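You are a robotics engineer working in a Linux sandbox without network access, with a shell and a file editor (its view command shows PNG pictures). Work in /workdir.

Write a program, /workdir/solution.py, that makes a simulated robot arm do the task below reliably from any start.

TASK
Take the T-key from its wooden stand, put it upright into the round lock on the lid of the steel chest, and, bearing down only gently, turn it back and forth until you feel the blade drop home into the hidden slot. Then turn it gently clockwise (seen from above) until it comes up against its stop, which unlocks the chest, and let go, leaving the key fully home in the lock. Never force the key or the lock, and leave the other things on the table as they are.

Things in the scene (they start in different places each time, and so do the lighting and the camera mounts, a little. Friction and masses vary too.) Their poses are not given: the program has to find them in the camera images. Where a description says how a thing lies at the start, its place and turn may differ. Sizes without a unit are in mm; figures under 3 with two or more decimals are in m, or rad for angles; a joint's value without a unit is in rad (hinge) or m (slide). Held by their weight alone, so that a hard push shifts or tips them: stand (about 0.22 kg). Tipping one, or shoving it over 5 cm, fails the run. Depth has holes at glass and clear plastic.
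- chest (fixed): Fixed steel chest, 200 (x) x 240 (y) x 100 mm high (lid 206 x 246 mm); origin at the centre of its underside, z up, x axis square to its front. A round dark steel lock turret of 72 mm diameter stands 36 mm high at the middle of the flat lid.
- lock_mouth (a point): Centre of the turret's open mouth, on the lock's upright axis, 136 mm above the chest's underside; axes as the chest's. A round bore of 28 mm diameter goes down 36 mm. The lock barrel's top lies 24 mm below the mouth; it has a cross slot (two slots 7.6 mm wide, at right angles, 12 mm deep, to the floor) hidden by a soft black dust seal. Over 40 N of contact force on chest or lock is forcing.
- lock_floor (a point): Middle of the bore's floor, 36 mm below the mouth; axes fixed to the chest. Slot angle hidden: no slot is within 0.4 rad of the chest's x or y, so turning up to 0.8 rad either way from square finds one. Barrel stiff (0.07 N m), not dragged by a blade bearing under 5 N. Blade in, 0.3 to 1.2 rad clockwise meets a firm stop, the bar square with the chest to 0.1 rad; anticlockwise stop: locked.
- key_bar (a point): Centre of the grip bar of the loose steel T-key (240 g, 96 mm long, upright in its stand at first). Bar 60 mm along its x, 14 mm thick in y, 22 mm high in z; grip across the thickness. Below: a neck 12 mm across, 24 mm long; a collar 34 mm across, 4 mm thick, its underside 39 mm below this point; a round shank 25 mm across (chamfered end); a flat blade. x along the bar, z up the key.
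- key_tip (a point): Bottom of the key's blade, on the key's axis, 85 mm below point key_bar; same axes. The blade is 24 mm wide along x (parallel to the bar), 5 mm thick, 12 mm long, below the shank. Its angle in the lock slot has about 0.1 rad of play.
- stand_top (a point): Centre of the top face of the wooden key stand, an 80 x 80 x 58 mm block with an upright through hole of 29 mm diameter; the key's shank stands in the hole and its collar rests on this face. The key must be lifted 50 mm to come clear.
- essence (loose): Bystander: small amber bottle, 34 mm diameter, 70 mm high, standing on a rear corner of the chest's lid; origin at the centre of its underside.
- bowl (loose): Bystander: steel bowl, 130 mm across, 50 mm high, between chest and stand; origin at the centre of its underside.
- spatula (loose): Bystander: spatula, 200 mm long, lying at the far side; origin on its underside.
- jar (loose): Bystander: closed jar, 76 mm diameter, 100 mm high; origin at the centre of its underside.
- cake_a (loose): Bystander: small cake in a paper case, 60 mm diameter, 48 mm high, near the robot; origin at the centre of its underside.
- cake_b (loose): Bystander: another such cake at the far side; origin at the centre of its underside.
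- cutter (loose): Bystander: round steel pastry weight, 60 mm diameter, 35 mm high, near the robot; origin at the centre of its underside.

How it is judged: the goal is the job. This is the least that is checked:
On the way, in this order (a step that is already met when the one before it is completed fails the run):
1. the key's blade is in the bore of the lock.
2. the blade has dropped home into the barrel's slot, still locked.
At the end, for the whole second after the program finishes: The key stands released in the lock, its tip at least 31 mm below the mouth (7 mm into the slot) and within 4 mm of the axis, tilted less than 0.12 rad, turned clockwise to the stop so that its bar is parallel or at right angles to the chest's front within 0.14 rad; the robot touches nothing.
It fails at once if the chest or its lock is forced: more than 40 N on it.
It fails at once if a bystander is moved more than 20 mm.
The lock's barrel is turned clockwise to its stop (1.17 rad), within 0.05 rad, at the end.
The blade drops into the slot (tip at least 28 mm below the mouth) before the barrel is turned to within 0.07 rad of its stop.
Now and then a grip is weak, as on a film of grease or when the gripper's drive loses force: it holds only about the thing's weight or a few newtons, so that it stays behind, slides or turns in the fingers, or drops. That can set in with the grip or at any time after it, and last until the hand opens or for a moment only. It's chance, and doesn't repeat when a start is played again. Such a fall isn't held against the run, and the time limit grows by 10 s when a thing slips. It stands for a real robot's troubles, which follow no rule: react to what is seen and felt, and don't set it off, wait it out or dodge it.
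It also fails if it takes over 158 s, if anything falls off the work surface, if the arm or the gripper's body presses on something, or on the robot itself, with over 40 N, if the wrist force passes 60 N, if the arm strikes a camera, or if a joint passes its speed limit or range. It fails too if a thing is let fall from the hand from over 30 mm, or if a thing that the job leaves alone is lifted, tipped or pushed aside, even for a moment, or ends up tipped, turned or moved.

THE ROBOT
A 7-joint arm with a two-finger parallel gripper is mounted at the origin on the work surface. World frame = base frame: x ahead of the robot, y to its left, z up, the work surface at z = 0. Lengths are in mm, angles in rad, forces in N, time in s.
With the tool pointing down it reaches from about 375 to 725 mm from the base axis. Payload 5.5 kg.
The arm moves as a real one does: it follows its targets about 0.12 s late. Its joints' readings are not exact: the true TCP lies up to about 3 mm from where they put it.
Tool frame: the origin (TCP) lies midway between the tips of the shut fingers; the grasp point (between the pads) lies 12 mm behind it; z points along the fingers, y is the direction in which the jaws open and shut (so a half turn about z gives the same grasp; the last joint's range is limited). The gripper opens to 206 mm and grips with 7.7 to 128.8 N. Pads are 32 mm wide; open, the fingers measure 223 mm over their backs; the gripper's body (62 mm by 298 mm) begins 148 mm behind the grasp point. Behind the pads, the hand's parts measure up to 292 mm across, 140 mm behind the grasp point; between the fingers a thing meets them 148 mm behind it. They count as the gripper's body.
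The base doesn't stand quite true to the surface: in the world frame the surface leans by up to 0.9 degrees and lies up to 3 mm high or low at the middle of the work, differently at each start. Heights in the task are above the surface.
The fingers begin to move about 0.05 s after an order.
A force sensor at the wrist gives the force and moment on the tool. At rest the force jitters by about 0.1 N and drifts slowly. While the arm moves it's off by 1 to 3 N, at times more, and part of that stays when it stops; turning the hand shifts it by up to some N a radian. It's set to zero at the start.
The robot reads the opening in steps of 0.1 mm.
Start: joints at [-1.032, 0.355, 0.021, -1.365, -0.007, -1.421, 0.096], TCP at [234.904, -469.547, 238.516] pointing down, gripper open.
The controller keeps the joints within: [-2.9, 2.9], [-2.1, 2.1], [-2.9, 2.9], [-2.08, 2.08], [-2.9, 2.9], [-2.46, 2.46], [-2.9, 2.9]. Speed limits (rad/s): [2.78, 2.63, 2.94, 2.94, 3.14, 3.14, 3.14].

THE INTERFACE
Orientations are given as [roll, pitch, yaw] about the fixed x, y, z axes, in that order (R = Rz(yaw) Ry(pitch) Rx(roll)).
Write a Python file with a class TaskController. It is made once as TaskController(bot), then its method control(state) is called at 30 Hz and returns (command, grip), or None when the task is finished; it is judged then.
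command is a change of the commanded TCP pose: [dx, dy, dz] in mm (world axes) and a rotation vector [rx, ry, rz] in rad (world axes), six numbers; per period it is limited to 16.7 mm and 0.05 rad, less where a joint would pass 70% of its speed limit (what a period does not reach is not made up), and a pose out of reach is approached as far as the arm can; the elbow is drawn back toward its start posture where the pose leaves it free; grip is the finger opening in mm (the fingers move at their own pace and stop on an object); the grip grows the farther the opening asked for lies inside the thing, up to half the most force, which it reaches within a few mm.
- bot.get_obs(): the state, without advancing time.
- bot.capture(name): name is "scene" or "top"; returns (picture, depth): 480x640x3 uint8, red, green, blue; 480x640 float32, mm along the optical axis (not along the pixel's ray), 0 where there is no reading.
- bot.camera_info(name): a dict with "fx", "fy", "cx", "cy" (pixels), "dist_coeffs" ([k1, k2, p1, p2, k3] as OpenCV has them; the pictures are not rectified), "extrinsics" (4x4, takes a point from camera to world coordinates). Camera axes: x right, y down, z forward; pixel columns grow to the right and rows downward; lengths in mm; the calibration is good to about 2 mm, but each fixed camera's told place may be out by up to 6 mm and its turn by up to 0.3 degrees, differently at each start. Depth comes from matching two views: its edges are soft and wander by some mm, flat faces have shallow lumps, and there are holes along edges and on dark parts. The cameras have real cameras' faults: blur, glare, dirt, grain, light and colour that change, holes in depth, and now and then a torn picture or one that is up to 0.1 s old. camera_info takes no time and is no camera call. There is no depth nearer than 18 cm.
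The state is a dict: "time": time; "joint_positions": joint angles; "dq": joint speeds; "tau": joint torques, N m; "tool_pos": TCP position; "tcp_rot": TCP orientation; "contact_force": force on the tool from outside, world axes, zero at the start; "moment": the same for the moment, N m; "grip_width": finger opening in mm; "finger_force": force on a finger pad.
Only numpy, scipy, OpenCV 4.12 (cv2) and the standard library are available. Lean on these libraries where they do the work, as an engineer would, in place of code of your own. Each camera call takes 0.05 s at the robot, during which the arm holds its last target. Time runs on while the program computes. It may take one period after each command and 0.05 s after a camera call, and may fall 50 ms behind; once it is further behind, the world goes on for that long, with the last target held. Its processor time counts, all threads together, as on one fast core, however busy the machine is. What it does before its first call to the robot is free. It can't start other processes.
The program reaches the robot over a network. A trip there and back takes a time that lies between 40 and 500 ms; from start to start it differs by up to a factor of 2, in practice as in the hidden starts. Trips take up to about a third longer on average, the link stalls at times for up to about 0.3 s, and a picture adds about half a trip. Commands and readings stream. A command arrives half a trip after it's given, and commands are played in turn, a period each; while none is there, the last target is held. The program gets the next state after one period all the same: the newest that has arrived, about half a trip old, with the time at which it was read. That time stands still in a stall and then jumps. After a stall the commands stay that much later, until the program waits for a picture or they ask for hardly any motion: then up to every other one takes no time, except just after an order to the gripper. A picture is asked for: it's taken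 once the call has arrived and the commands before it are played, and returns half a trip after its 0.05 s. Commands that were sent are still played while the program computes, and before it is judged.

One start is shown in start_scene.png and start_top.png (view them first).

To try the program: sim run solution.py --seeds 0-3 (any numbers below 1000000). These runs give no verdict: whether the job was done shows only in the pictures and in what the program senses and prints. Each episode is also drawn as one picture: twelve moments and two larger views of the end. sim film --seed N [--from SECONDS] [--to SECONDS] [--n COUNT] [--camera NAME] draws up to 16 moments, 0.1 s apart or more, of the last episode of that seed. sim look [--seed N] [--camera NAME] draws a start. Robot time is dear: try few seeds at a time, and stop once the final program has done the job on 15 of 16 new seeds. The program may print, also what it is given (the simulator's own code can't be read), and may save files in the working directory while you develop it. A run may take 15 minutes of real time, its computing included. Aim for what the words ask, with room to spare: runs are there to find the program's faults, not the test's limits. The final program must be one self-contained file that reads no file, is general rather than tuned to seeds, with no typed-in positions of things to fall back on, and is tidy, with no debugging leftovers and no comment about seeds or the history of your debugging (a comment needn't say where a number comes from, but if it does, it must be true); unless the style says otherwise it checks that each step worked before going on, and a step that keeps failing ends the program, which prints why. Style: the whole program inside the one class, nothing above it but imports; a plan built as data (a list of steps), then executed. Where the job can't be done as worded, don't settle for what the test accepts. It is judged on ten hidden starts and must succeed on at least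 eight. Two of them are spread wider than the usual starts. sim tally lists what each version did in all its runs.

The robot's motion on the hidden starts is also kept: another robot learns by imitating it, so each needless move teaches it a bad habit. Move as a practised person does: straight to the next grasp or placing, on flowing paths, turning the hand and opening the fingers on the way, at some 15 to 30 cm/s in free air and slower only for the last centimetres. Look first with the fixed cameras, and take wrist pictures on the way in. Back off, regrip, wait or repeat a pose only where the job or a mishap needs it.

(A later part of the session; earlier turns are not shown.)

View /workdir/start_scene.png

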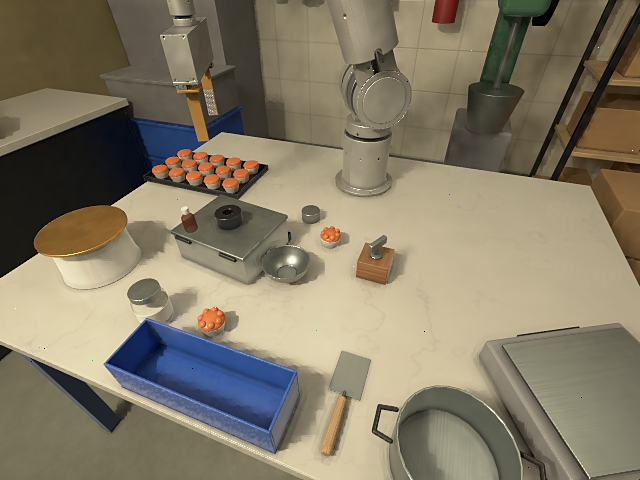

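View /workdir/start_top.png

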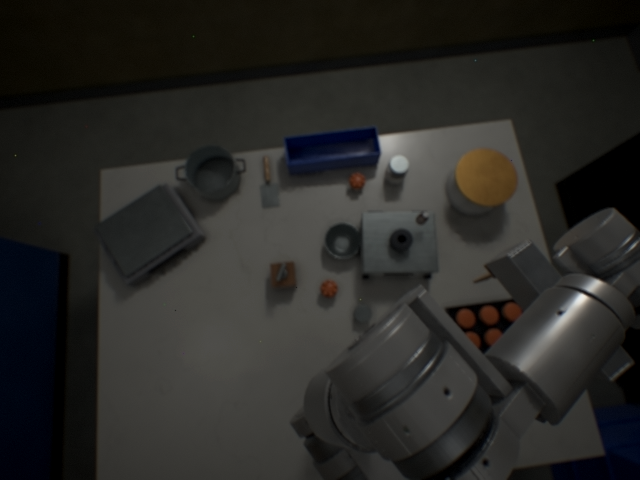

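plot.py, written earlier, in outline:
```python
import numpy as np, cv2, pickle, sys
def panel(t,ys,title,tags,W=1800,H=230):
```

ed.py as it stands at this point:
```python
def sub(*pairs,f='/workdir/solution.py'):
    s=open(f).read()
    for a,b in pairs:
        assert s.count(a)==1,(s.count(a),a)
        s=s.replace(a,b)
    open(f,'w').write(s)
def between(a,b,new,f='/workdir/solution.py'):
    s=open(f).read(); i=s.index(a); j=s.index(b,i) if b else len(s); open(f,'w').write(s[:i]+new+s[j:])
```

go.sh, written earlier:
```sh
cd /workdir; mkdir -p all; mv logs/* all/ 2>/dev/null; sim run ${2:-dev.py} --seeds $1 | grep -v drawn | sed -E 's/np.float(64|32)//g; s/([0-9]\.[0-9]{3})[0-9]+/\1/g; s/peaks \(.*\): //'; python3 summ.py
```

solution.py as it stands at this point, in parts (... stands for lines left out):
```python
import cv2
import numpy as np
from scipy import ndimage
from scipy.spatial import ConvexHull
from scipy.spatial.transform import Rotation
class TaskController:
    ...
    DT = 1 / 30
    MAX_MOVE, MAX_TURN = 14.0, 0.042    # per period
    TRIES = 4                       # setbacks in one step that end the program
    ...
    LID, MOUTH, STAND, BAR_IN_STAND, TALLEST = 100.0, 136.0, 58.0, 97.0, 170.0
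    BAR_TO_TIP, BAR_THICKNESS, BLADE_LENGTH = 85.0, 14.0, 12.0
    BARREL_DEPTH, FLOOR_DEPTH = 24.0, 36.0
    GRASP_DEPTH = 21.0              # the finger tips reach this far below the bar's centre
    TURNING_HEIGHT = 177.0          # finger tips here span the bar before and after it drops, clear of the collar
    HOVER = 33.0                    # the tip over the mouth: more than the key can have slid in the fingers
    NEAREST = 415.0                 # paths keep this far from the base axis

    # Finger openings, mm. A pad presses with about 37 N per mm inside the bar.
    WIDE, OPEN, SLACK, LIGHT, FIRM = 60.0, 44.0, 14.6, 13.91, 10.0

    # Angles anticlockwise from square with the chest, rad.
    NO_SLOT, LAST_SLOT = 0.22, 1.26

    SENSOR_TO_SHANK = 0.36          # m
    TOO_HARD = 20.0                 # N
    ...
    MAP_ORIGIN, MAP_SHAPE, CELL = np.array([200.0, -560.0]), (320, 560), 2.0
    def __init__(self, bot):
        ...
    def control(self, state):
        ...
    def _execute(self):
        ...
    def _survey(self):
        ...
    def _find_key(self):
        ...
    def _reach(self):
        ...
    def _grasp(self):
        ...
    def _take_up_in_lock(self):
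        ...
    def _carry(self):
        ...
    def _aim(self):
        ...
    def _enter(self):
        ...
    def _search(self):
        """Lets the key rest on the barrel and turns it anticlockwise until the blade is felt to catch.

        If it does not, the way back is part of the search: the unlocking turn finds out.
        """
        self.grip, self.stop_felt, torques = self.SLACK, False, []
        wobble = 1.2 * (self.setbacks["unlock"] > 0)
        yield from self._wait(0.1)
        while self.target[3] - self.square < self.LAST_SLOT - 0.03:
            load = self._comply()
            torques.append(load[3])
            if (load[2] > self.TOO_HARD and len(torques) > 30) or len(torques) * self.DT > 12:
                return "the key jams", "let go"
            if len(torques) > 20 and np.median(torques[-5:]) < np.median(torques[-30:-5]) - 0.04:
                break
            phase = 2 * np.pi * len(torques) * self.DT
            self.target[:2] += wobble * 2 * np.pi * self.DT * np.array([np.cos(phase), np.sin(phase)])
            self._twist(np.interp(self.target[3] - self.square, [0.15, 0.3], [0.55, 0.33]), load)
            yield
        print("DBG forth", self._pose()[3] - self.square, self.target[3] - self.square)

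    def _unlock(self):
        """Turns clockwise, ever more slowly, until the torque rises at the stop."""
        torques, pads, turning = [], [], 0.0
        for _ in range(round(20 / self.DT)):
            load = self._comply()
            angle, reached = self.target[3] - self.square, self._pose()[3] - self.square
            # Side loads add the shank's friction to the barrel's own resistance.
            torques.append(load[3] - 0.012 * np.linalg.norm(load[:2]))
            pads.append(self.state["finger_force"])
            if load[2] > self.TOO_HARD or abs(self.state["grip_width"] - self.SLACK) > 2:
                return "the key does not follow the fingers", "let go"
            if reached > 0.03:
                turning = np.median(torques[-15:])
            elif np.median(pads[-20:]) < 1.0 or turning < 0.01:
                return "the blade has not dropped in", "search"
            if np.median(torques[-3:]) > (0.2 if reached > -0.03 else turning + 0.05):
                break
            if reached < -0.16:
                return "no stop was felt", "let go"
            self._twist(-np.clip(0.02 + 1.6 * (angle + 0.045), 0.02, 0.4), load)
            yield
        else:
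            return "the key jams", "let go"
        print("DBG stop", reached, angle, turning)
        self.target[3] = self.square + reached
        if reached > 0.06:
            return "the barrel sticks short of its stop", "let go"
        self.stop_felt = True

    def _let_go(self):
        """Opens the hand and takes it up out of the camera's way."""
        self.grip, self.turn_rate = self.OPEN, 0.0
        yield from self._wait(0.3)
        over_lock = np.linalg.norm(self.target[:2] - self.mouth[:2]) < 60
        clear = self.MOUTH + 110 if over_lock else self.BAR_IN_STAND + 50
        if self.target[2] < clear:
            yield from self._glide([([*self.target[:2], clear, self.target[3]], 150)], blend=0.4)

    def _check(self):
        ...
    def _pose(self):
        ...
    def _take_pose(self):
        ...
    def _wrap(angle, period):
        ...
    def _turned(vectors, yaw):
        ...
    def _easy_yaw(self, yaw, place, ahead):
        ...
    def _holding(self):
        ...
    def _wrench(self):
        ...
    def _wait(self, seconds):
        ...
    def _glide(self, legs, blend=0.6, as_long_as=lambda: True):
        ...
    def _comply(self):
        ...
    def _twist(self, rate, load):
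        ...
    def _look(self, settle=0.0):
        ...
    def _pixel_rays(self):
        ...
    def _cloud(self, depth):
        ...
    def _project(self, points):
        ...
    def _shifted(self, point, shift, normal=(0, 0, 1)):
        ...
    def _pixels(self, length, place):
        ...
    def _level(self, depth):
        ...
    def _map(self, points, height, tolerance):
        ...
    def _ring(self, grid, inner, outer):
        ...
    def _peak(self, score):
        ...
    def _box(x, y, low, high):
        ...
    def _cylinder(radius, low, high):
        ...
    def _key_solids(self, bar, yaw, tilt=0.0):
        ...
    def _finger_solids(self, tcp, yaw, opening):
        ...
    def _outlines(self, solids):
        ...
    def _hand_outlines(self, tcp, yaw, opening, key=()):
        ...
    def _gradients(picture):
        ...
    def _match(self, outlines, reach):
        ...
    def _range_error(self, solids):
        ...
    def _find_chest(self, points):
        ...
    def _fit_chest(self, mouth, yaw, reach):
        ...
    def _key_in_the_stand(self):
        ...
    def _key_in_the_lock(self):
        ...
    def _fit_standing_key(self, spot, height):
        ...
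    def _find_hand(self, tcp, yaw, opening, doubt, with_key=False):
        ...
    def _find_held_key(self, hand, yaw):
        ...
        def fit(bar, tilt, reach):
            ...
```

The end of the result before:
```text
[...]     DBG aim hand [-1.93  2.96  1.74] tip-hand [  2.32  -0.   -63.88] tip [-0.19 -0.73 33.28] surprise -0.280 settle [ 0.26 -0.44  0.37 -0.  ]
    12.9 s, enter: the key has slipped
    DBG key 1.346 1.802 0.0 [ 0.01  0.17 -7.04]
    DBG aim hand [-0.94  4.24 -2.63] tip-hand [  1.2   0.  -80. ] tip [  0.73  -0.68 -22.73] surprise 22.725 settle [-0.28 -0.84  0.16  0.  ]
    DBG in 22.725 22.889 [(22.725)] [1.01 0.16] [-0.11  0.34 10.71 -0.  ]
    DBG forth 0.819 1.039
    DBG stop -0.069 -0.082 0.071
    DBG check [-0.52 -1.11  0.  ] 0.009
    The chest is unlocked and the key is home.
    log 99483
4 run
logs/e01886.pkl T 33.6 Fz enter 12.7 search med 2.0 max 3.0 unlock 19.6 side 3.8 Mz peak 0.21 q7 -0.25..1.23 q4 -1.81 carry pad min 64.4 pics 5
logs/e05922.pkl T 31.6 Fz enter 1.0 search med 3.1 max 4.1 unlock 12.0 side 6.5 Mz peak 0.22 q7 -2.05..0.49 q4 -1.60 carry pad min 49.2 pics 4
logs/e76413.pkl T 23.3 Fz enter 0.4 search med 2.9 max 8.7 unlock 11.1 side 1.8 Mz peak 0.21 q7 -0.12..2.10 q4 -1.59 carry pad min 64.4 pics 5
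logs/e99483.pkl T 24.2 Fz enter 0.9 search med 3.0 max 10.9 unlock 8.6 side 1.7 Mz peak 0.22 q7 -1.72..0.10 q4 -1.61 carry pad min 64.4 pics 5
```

```bash
cd /workdir; python3 plot.py logs/e05922.pkl 14 60; python3 plot.py logs/e01886.pkl 22 60 v1.png;  python3 - <<'E'
from plot import *
d,a=load('logs/e05922.pkl'); k=a['t']>13; t=a['t'][k]; tg=np.array(a['tag'])[k]
cv2.imwrite('v2.png',np.vstack([panel(t,a['q'][k,j],'q%d'%(j+1),tg,H=150) for j in range(7)]))
E
```

View /workdir/v.png

View /workdir/v1.png

View /workdir/v2.png

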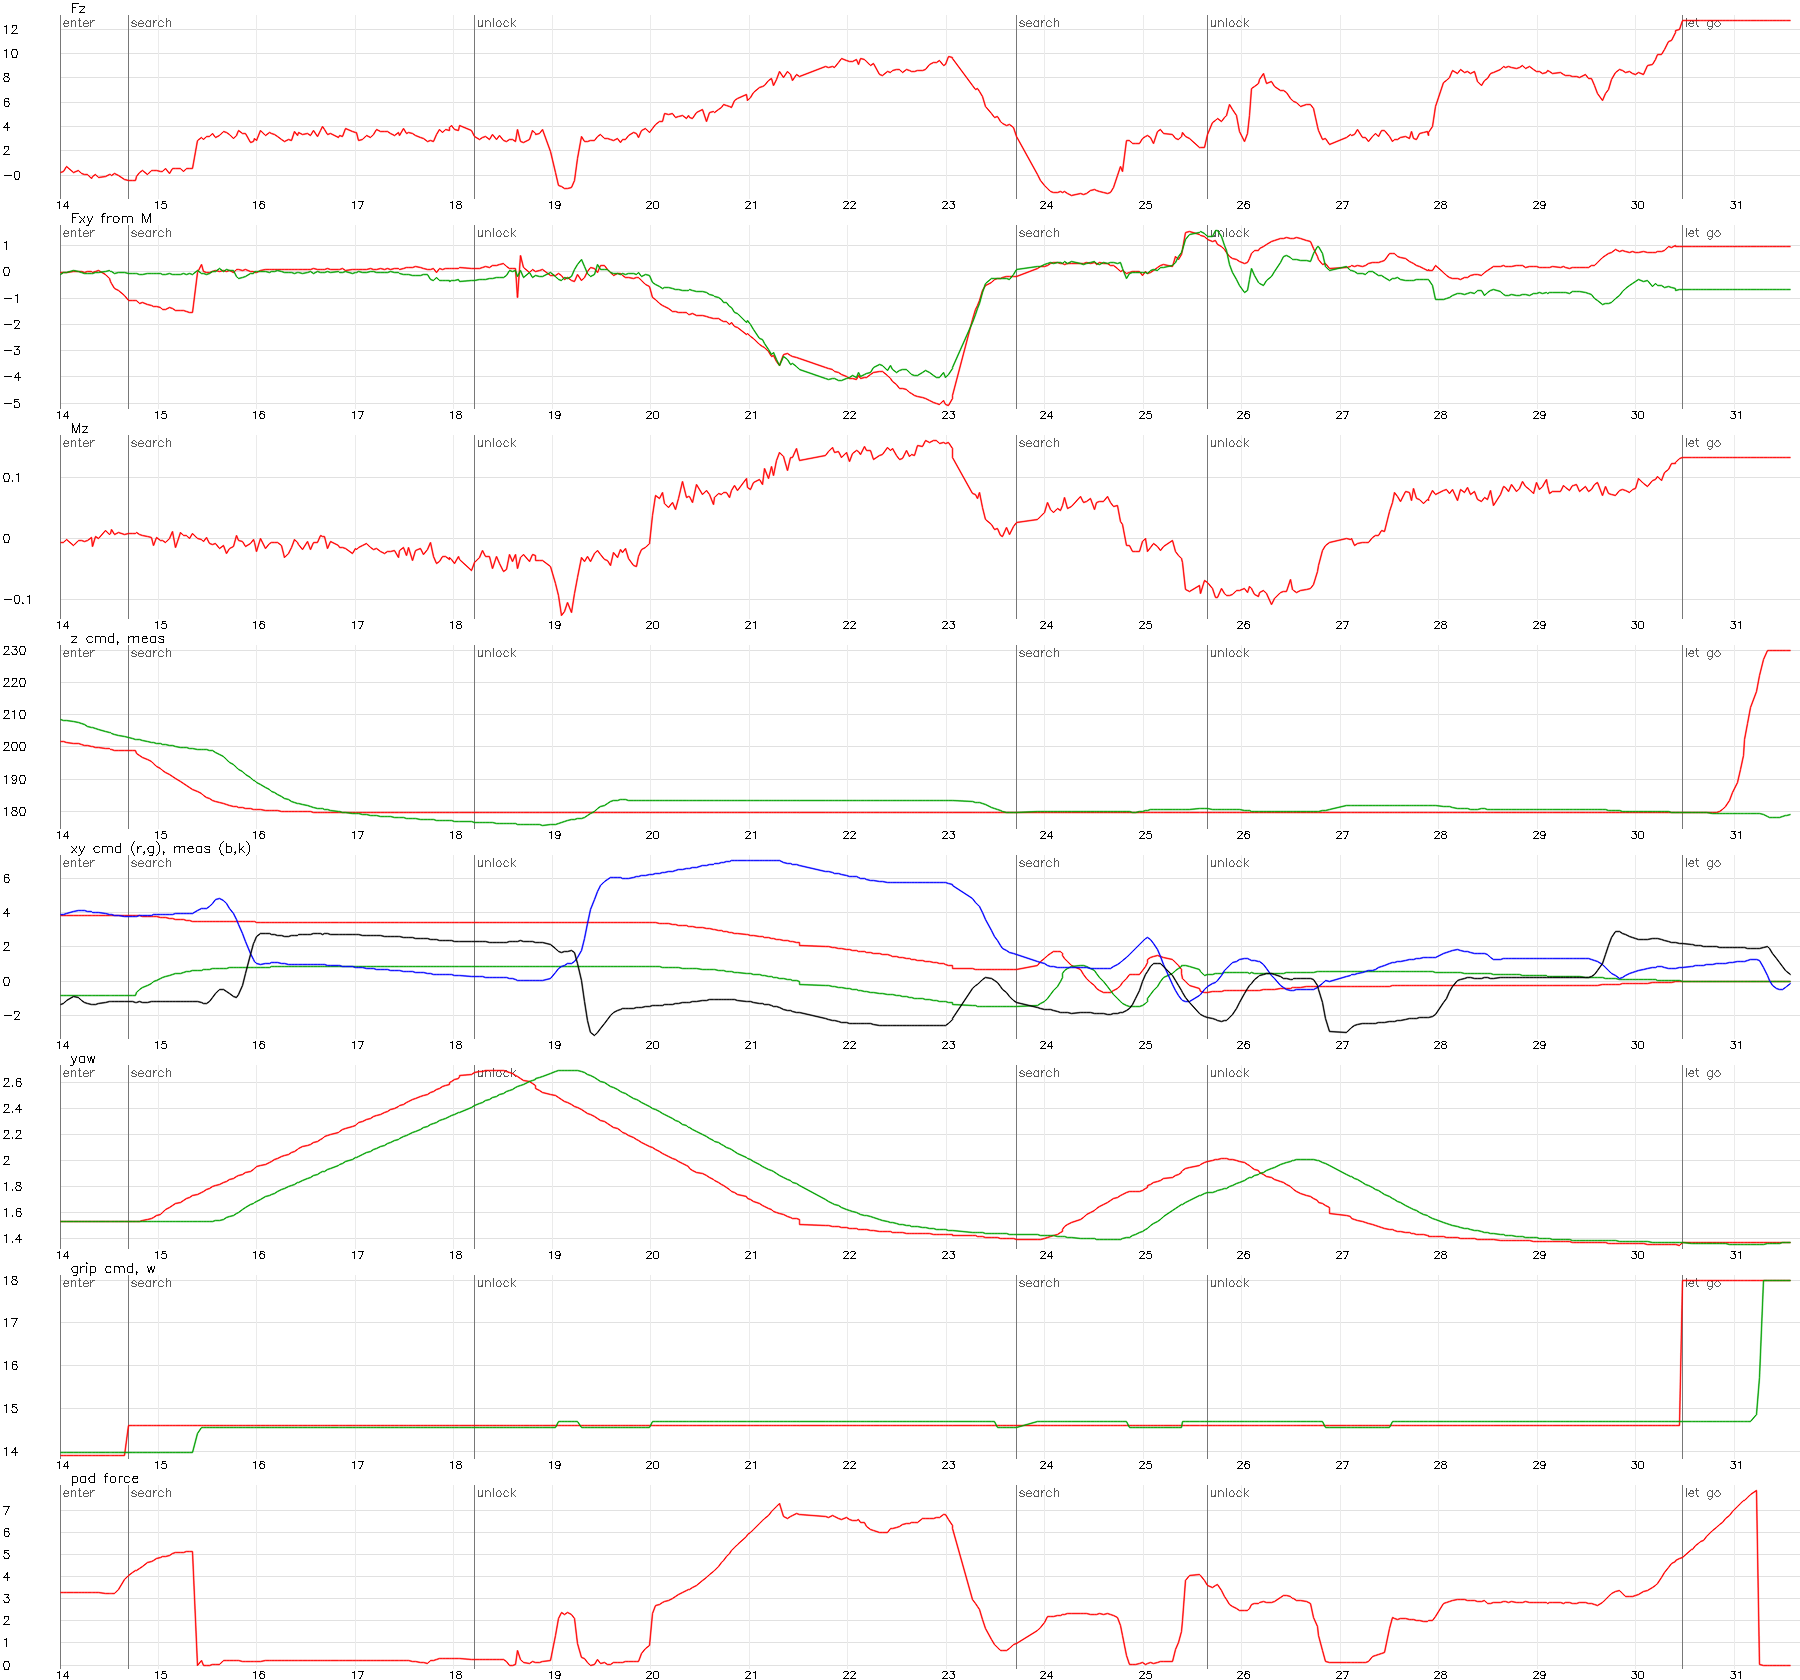

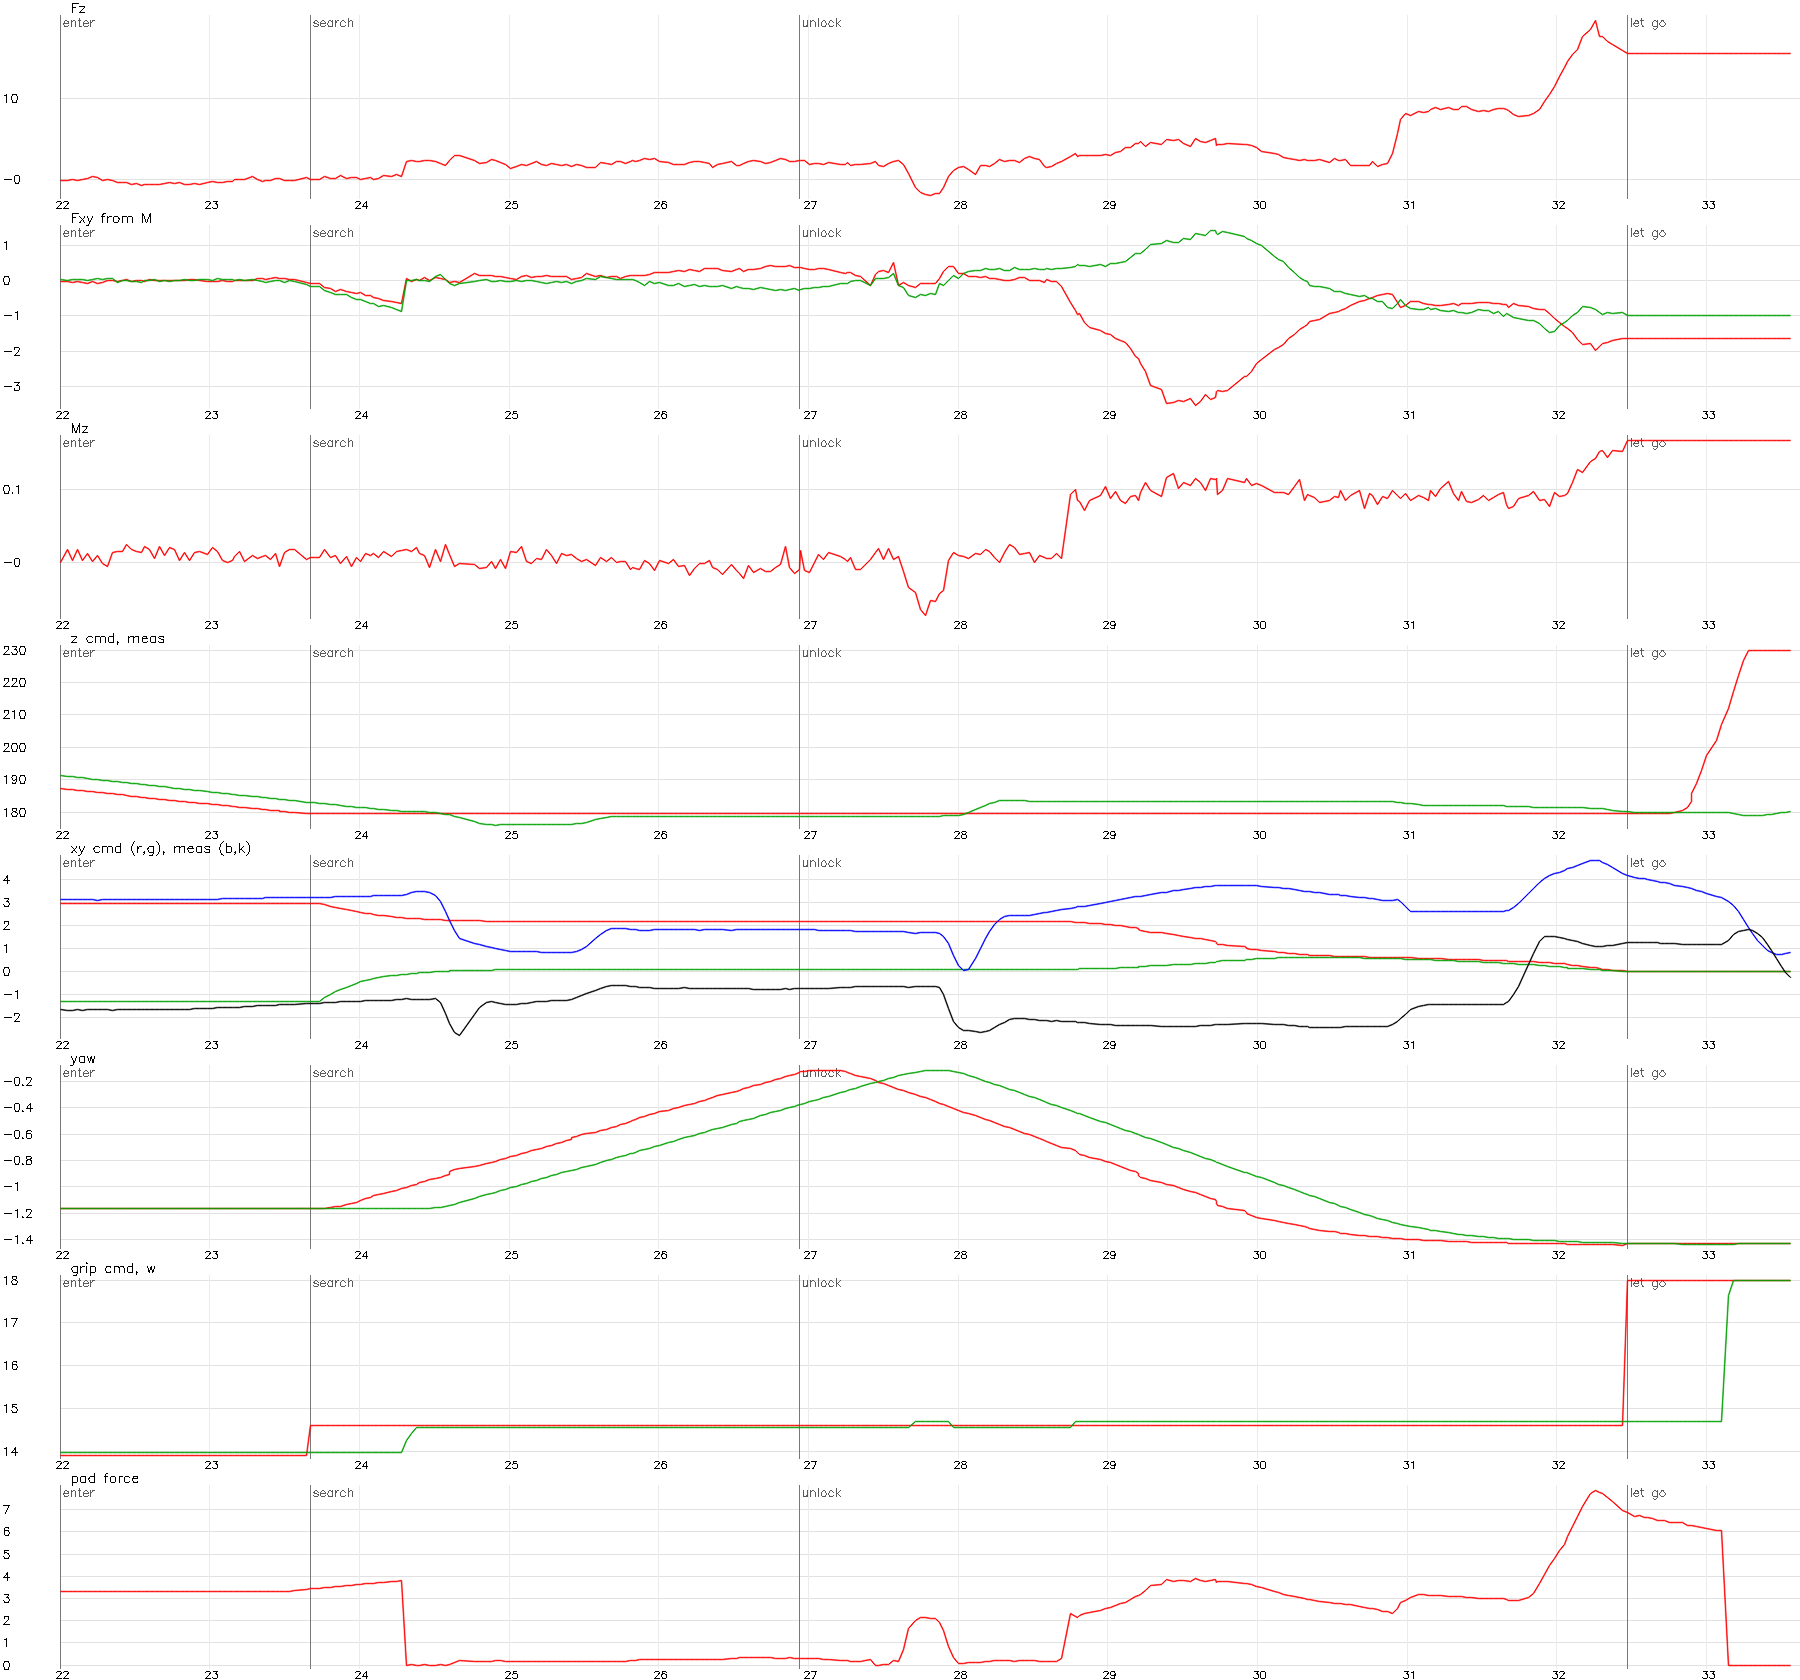

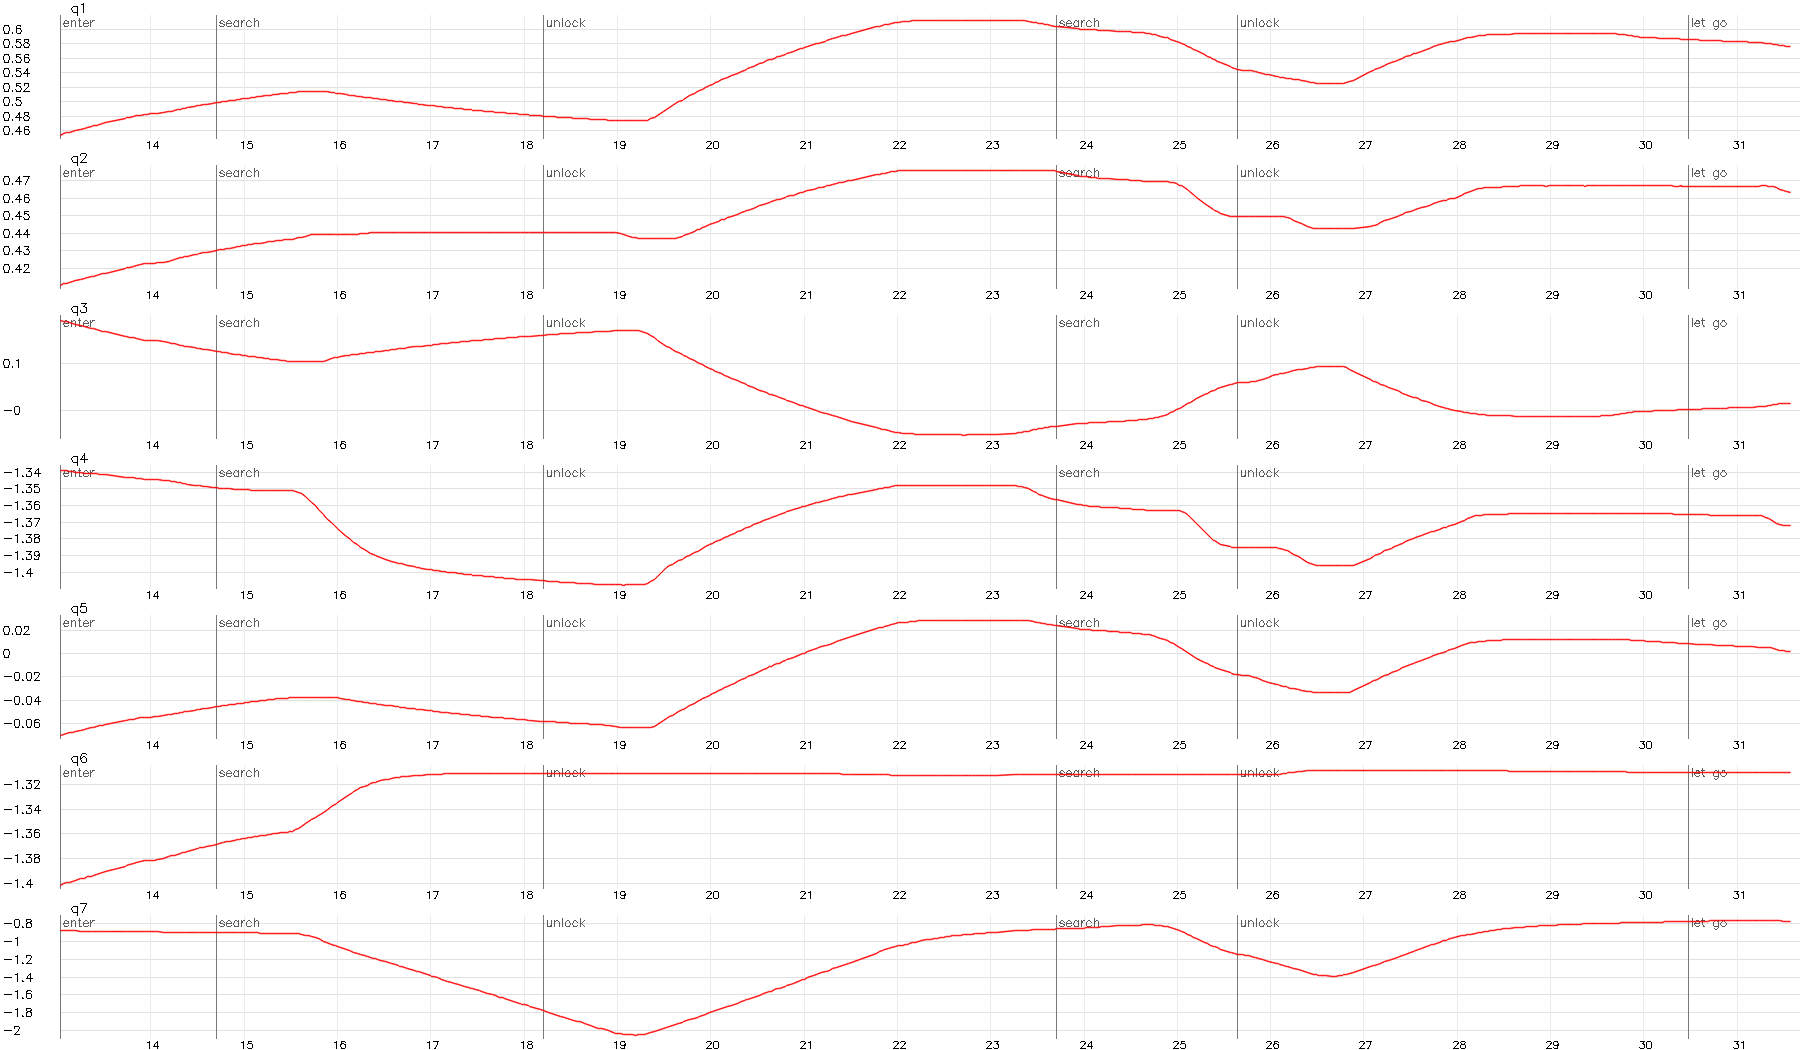

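```bash
cd /workdir; python3 - <<'E'
from ed import *
between("    def _unlock(self):","    def _let_go",'''    def _unlock(self):
        """Turns clockwise, ever more slowly, until the torque rises at the stop."""
        # The loose fingers let the key tilt as the arm wanders, and run a little ahead of it.
        self.grip, ahead = self.LOOSE, 0.025
        torques, pads, turning = [], [], []
        for _ in range(round(20 / self.DT)):
            load = self._comply()
            angle, reached = self.target[3] - self.square + ahead, self._pose()[3] - self.square + ahead
            # Side loads add the shank's friction to the barrel's own resistance.
            torques.append(load[3] - 0.01 * np.linalg.norm(load[:2]))
            pads.append(self.state["finger_force"])
            if load[2] > self.TOO_HARD or abs(self.state["grip_width"] - self.LOOSE) > 2:
                return "the key does not follow the fingers", "let go"
            if 0 < reached < 0.5 and np.median(pads[-7:]) > 1.0 and np.median(torques[-7:]) > 0.025:
                turning.append(torques[-1])
            if reached < 0.03 and len(turning) < 10:
                return "the blade has not dropped in", "search"
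            if np.median(torques[-3:]) > (0.2 if reached > -0.03 else np.median(turning) + 0.05):
                break
            if reached < -0.16:
                return "no stop was felt", "let go"
            self._twist(-np.clip(0.02 + 1.6 * (angle + 0.045), 0.02, 0.4), load)
            yield
        else:
            return "the key jams", "let go"
        print("DBG stop", reached, angle, np.median(turning))
        self.target[3] = self._pose()[3]
        if reached > 0.06:
            return "the barrel sticks short of its stop", "let go"
        self.stop_felt = True

''')
sub(("WIDE, OPEN, SLACK, LIGHT, FIRM = 60.0, 44.0, 14.6,","WIDE, OPEN, LOOSE, SLACK, LIGHT, FIRM = 60.0, 44.0, 15.7, 14.6,"),
("np.median(torques[-5:]) < np.median(torques[-30:-5]) - 0.04:","np.median(torques[-5:]) < min(np.median(torques[-30:-5]) - 0.04, -0.015):"))
s=open('summ.py').read()
s=s.replace("    print(f,","    W=np.c_[a['F'],a['M']]-z; u=(np.arange(len(tag))>np.where(tag=='enter')[0][-1]) if (tag=='enter').any() else tag==''; sd=np.hypot(W[:,3],W[:,4])/.36; Sx=(np.abs(W[:,2])+3.7*sd+np.abs(W[:,5])/.012)[u]\n    print(f,'SUM %.0f'%(Sx.max() if len(Sx) else 0),")
open('summ.py','w').write(s)
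E
bash go.sh 13,16,19,20 | grep -v "DBG key\|DBG lock\|DBG bias"; python3 plot.py logs/e05922.pkl 14 60
```

View /workdir/v.png

```text
seed 13: ran (30.43 s, 0.64 s of it while the program computed)
  {'wrist_N': 6.44, 'joint_speed': 0.2}
  printed:
    DBG aim hand [-7.9   2.95 -4.98] tip-hand [  2.03   0.   -61.42] tip [-2.21  4.48 33.7 ] surprise -0.702 settle [ 0.25 -0.46  0.4  -0.  ]
    DBG in 17.147 21.373 [] [-0.04  0.  ] [-0.91  0.06  0.19  0.02]
    DBG forth 0.986 1.235
    DBG stop -0.086 -0.102 0.077
    DBG check [-1.39 -0.4   0.  ] 0.086
    The chest is unlocked and the key is home.
    log 5922
seed 16: ran (31.02 s, 0.6 s of it while the program computed)
  {'wrist_N': 6.11, 'joint_speed': 0.25}
  printed:
    DBG aim hand [ 5.46  7.95 -4.18] tip-hand [ -1.46  -0.   -63.27] tip [ 0.74  3.65 32.53] surprise 0.469 settle [ 0.14 -0.2   0.35  0.  ]
    DBG in 17.203 21.411 [] [0. 0.] [ 0.02  0.03 -0.11 -0.01]
    DBG forth 0.992 1.237
    DBG stop -0.080 -0.095 0.069
    DBG check [-1.08 -3.1   0.  ] -0.043
    The chest is unlocked and the key is home.
    log 1886
seed 19: ran (29.69 s, 0.58 s of it while the program computed)
  {'wrist_N': 11.06, 'joint_speed': 0.16}
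  printed:
    DBG aim hand [-3.23  3.34  1.68] tip-hand [  3.19  -0.   -63.91] tip [-1.91 -0.13 32.67] surprise 0.329 settle [ 0.26 -0.44  0.37 -0.  ]
    DBG in 17.168 21.089 [] [-0.05 -0.01] [-1.27 -0.28  1.    0.02]
    DBG forth 0.822 1.039
    DBG stop -0.079 -0.092 0.099
    DBG check [-0.39  0.1   0.  ] -0.006
    The chest is unlocked and the key is home.
    log 99483
seed 20: ran (30.32 s, 0.59 s of it while the program computed)
  {'wrist_N': 6.86, 'joint_speed': 0.17}
  printed:
    DBG aim hand [ 0.1  -0.58 -1.39] tip-hand [ -0.81   0.   -60.68] tip [-1.53  0.08 32.21] surprise 0.790 settle [-0.03 -0.16 -0.82  0.  ]
    DBG in 17.012 20.902 [] [ 0. -0.] [ 0.    0.01 -0.01  0.01]
    DBG forth 0.922 1.131
    DBG stop -0.070 -0.085 0.061
    DBG check [-1.75 -0.24  0.  ] -0.002
    The chest is unlocked and the key is home.
    log 82430
4 run
logs/e01886.pkl SUM 29 T 28.4 Fz enter 0.8 search med 2.5 max 3.4 unlock 8.8 side 3.6 Mz peak 0.24 q7 -0.24..1.30 q4 -1.81 carry pad min 64.4 pics 4
logs/e05922.pkl SUM 26 T 27.7 Fz enter 0.9 search med 2.7 max 3.8 unlock 9.3 side 1.8 Mz peak 0.26 q7 -2.05..0.49 q4 -1.62 carry pad min 64.4 pics 4
logs/e82430.pkl SUM 29 T 27.7 Fz enter 0.8 search med 2.3 max 3.2 unlock 8.4 side 1.7 Mz peak 0.25 q7 -1.38..0.50 q4 -1.65 carry pad min 64.4 pics 4
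logs/e99483.pkl SUM 48 T 27.2 Fz enter 0.9 search med 2.6 max 6.9 unlock 10.8 side 6.2 Mz peak 0.26 q7 -1.72..0.10 q4 -1.60 carry pad min 64.4 pics 4
```

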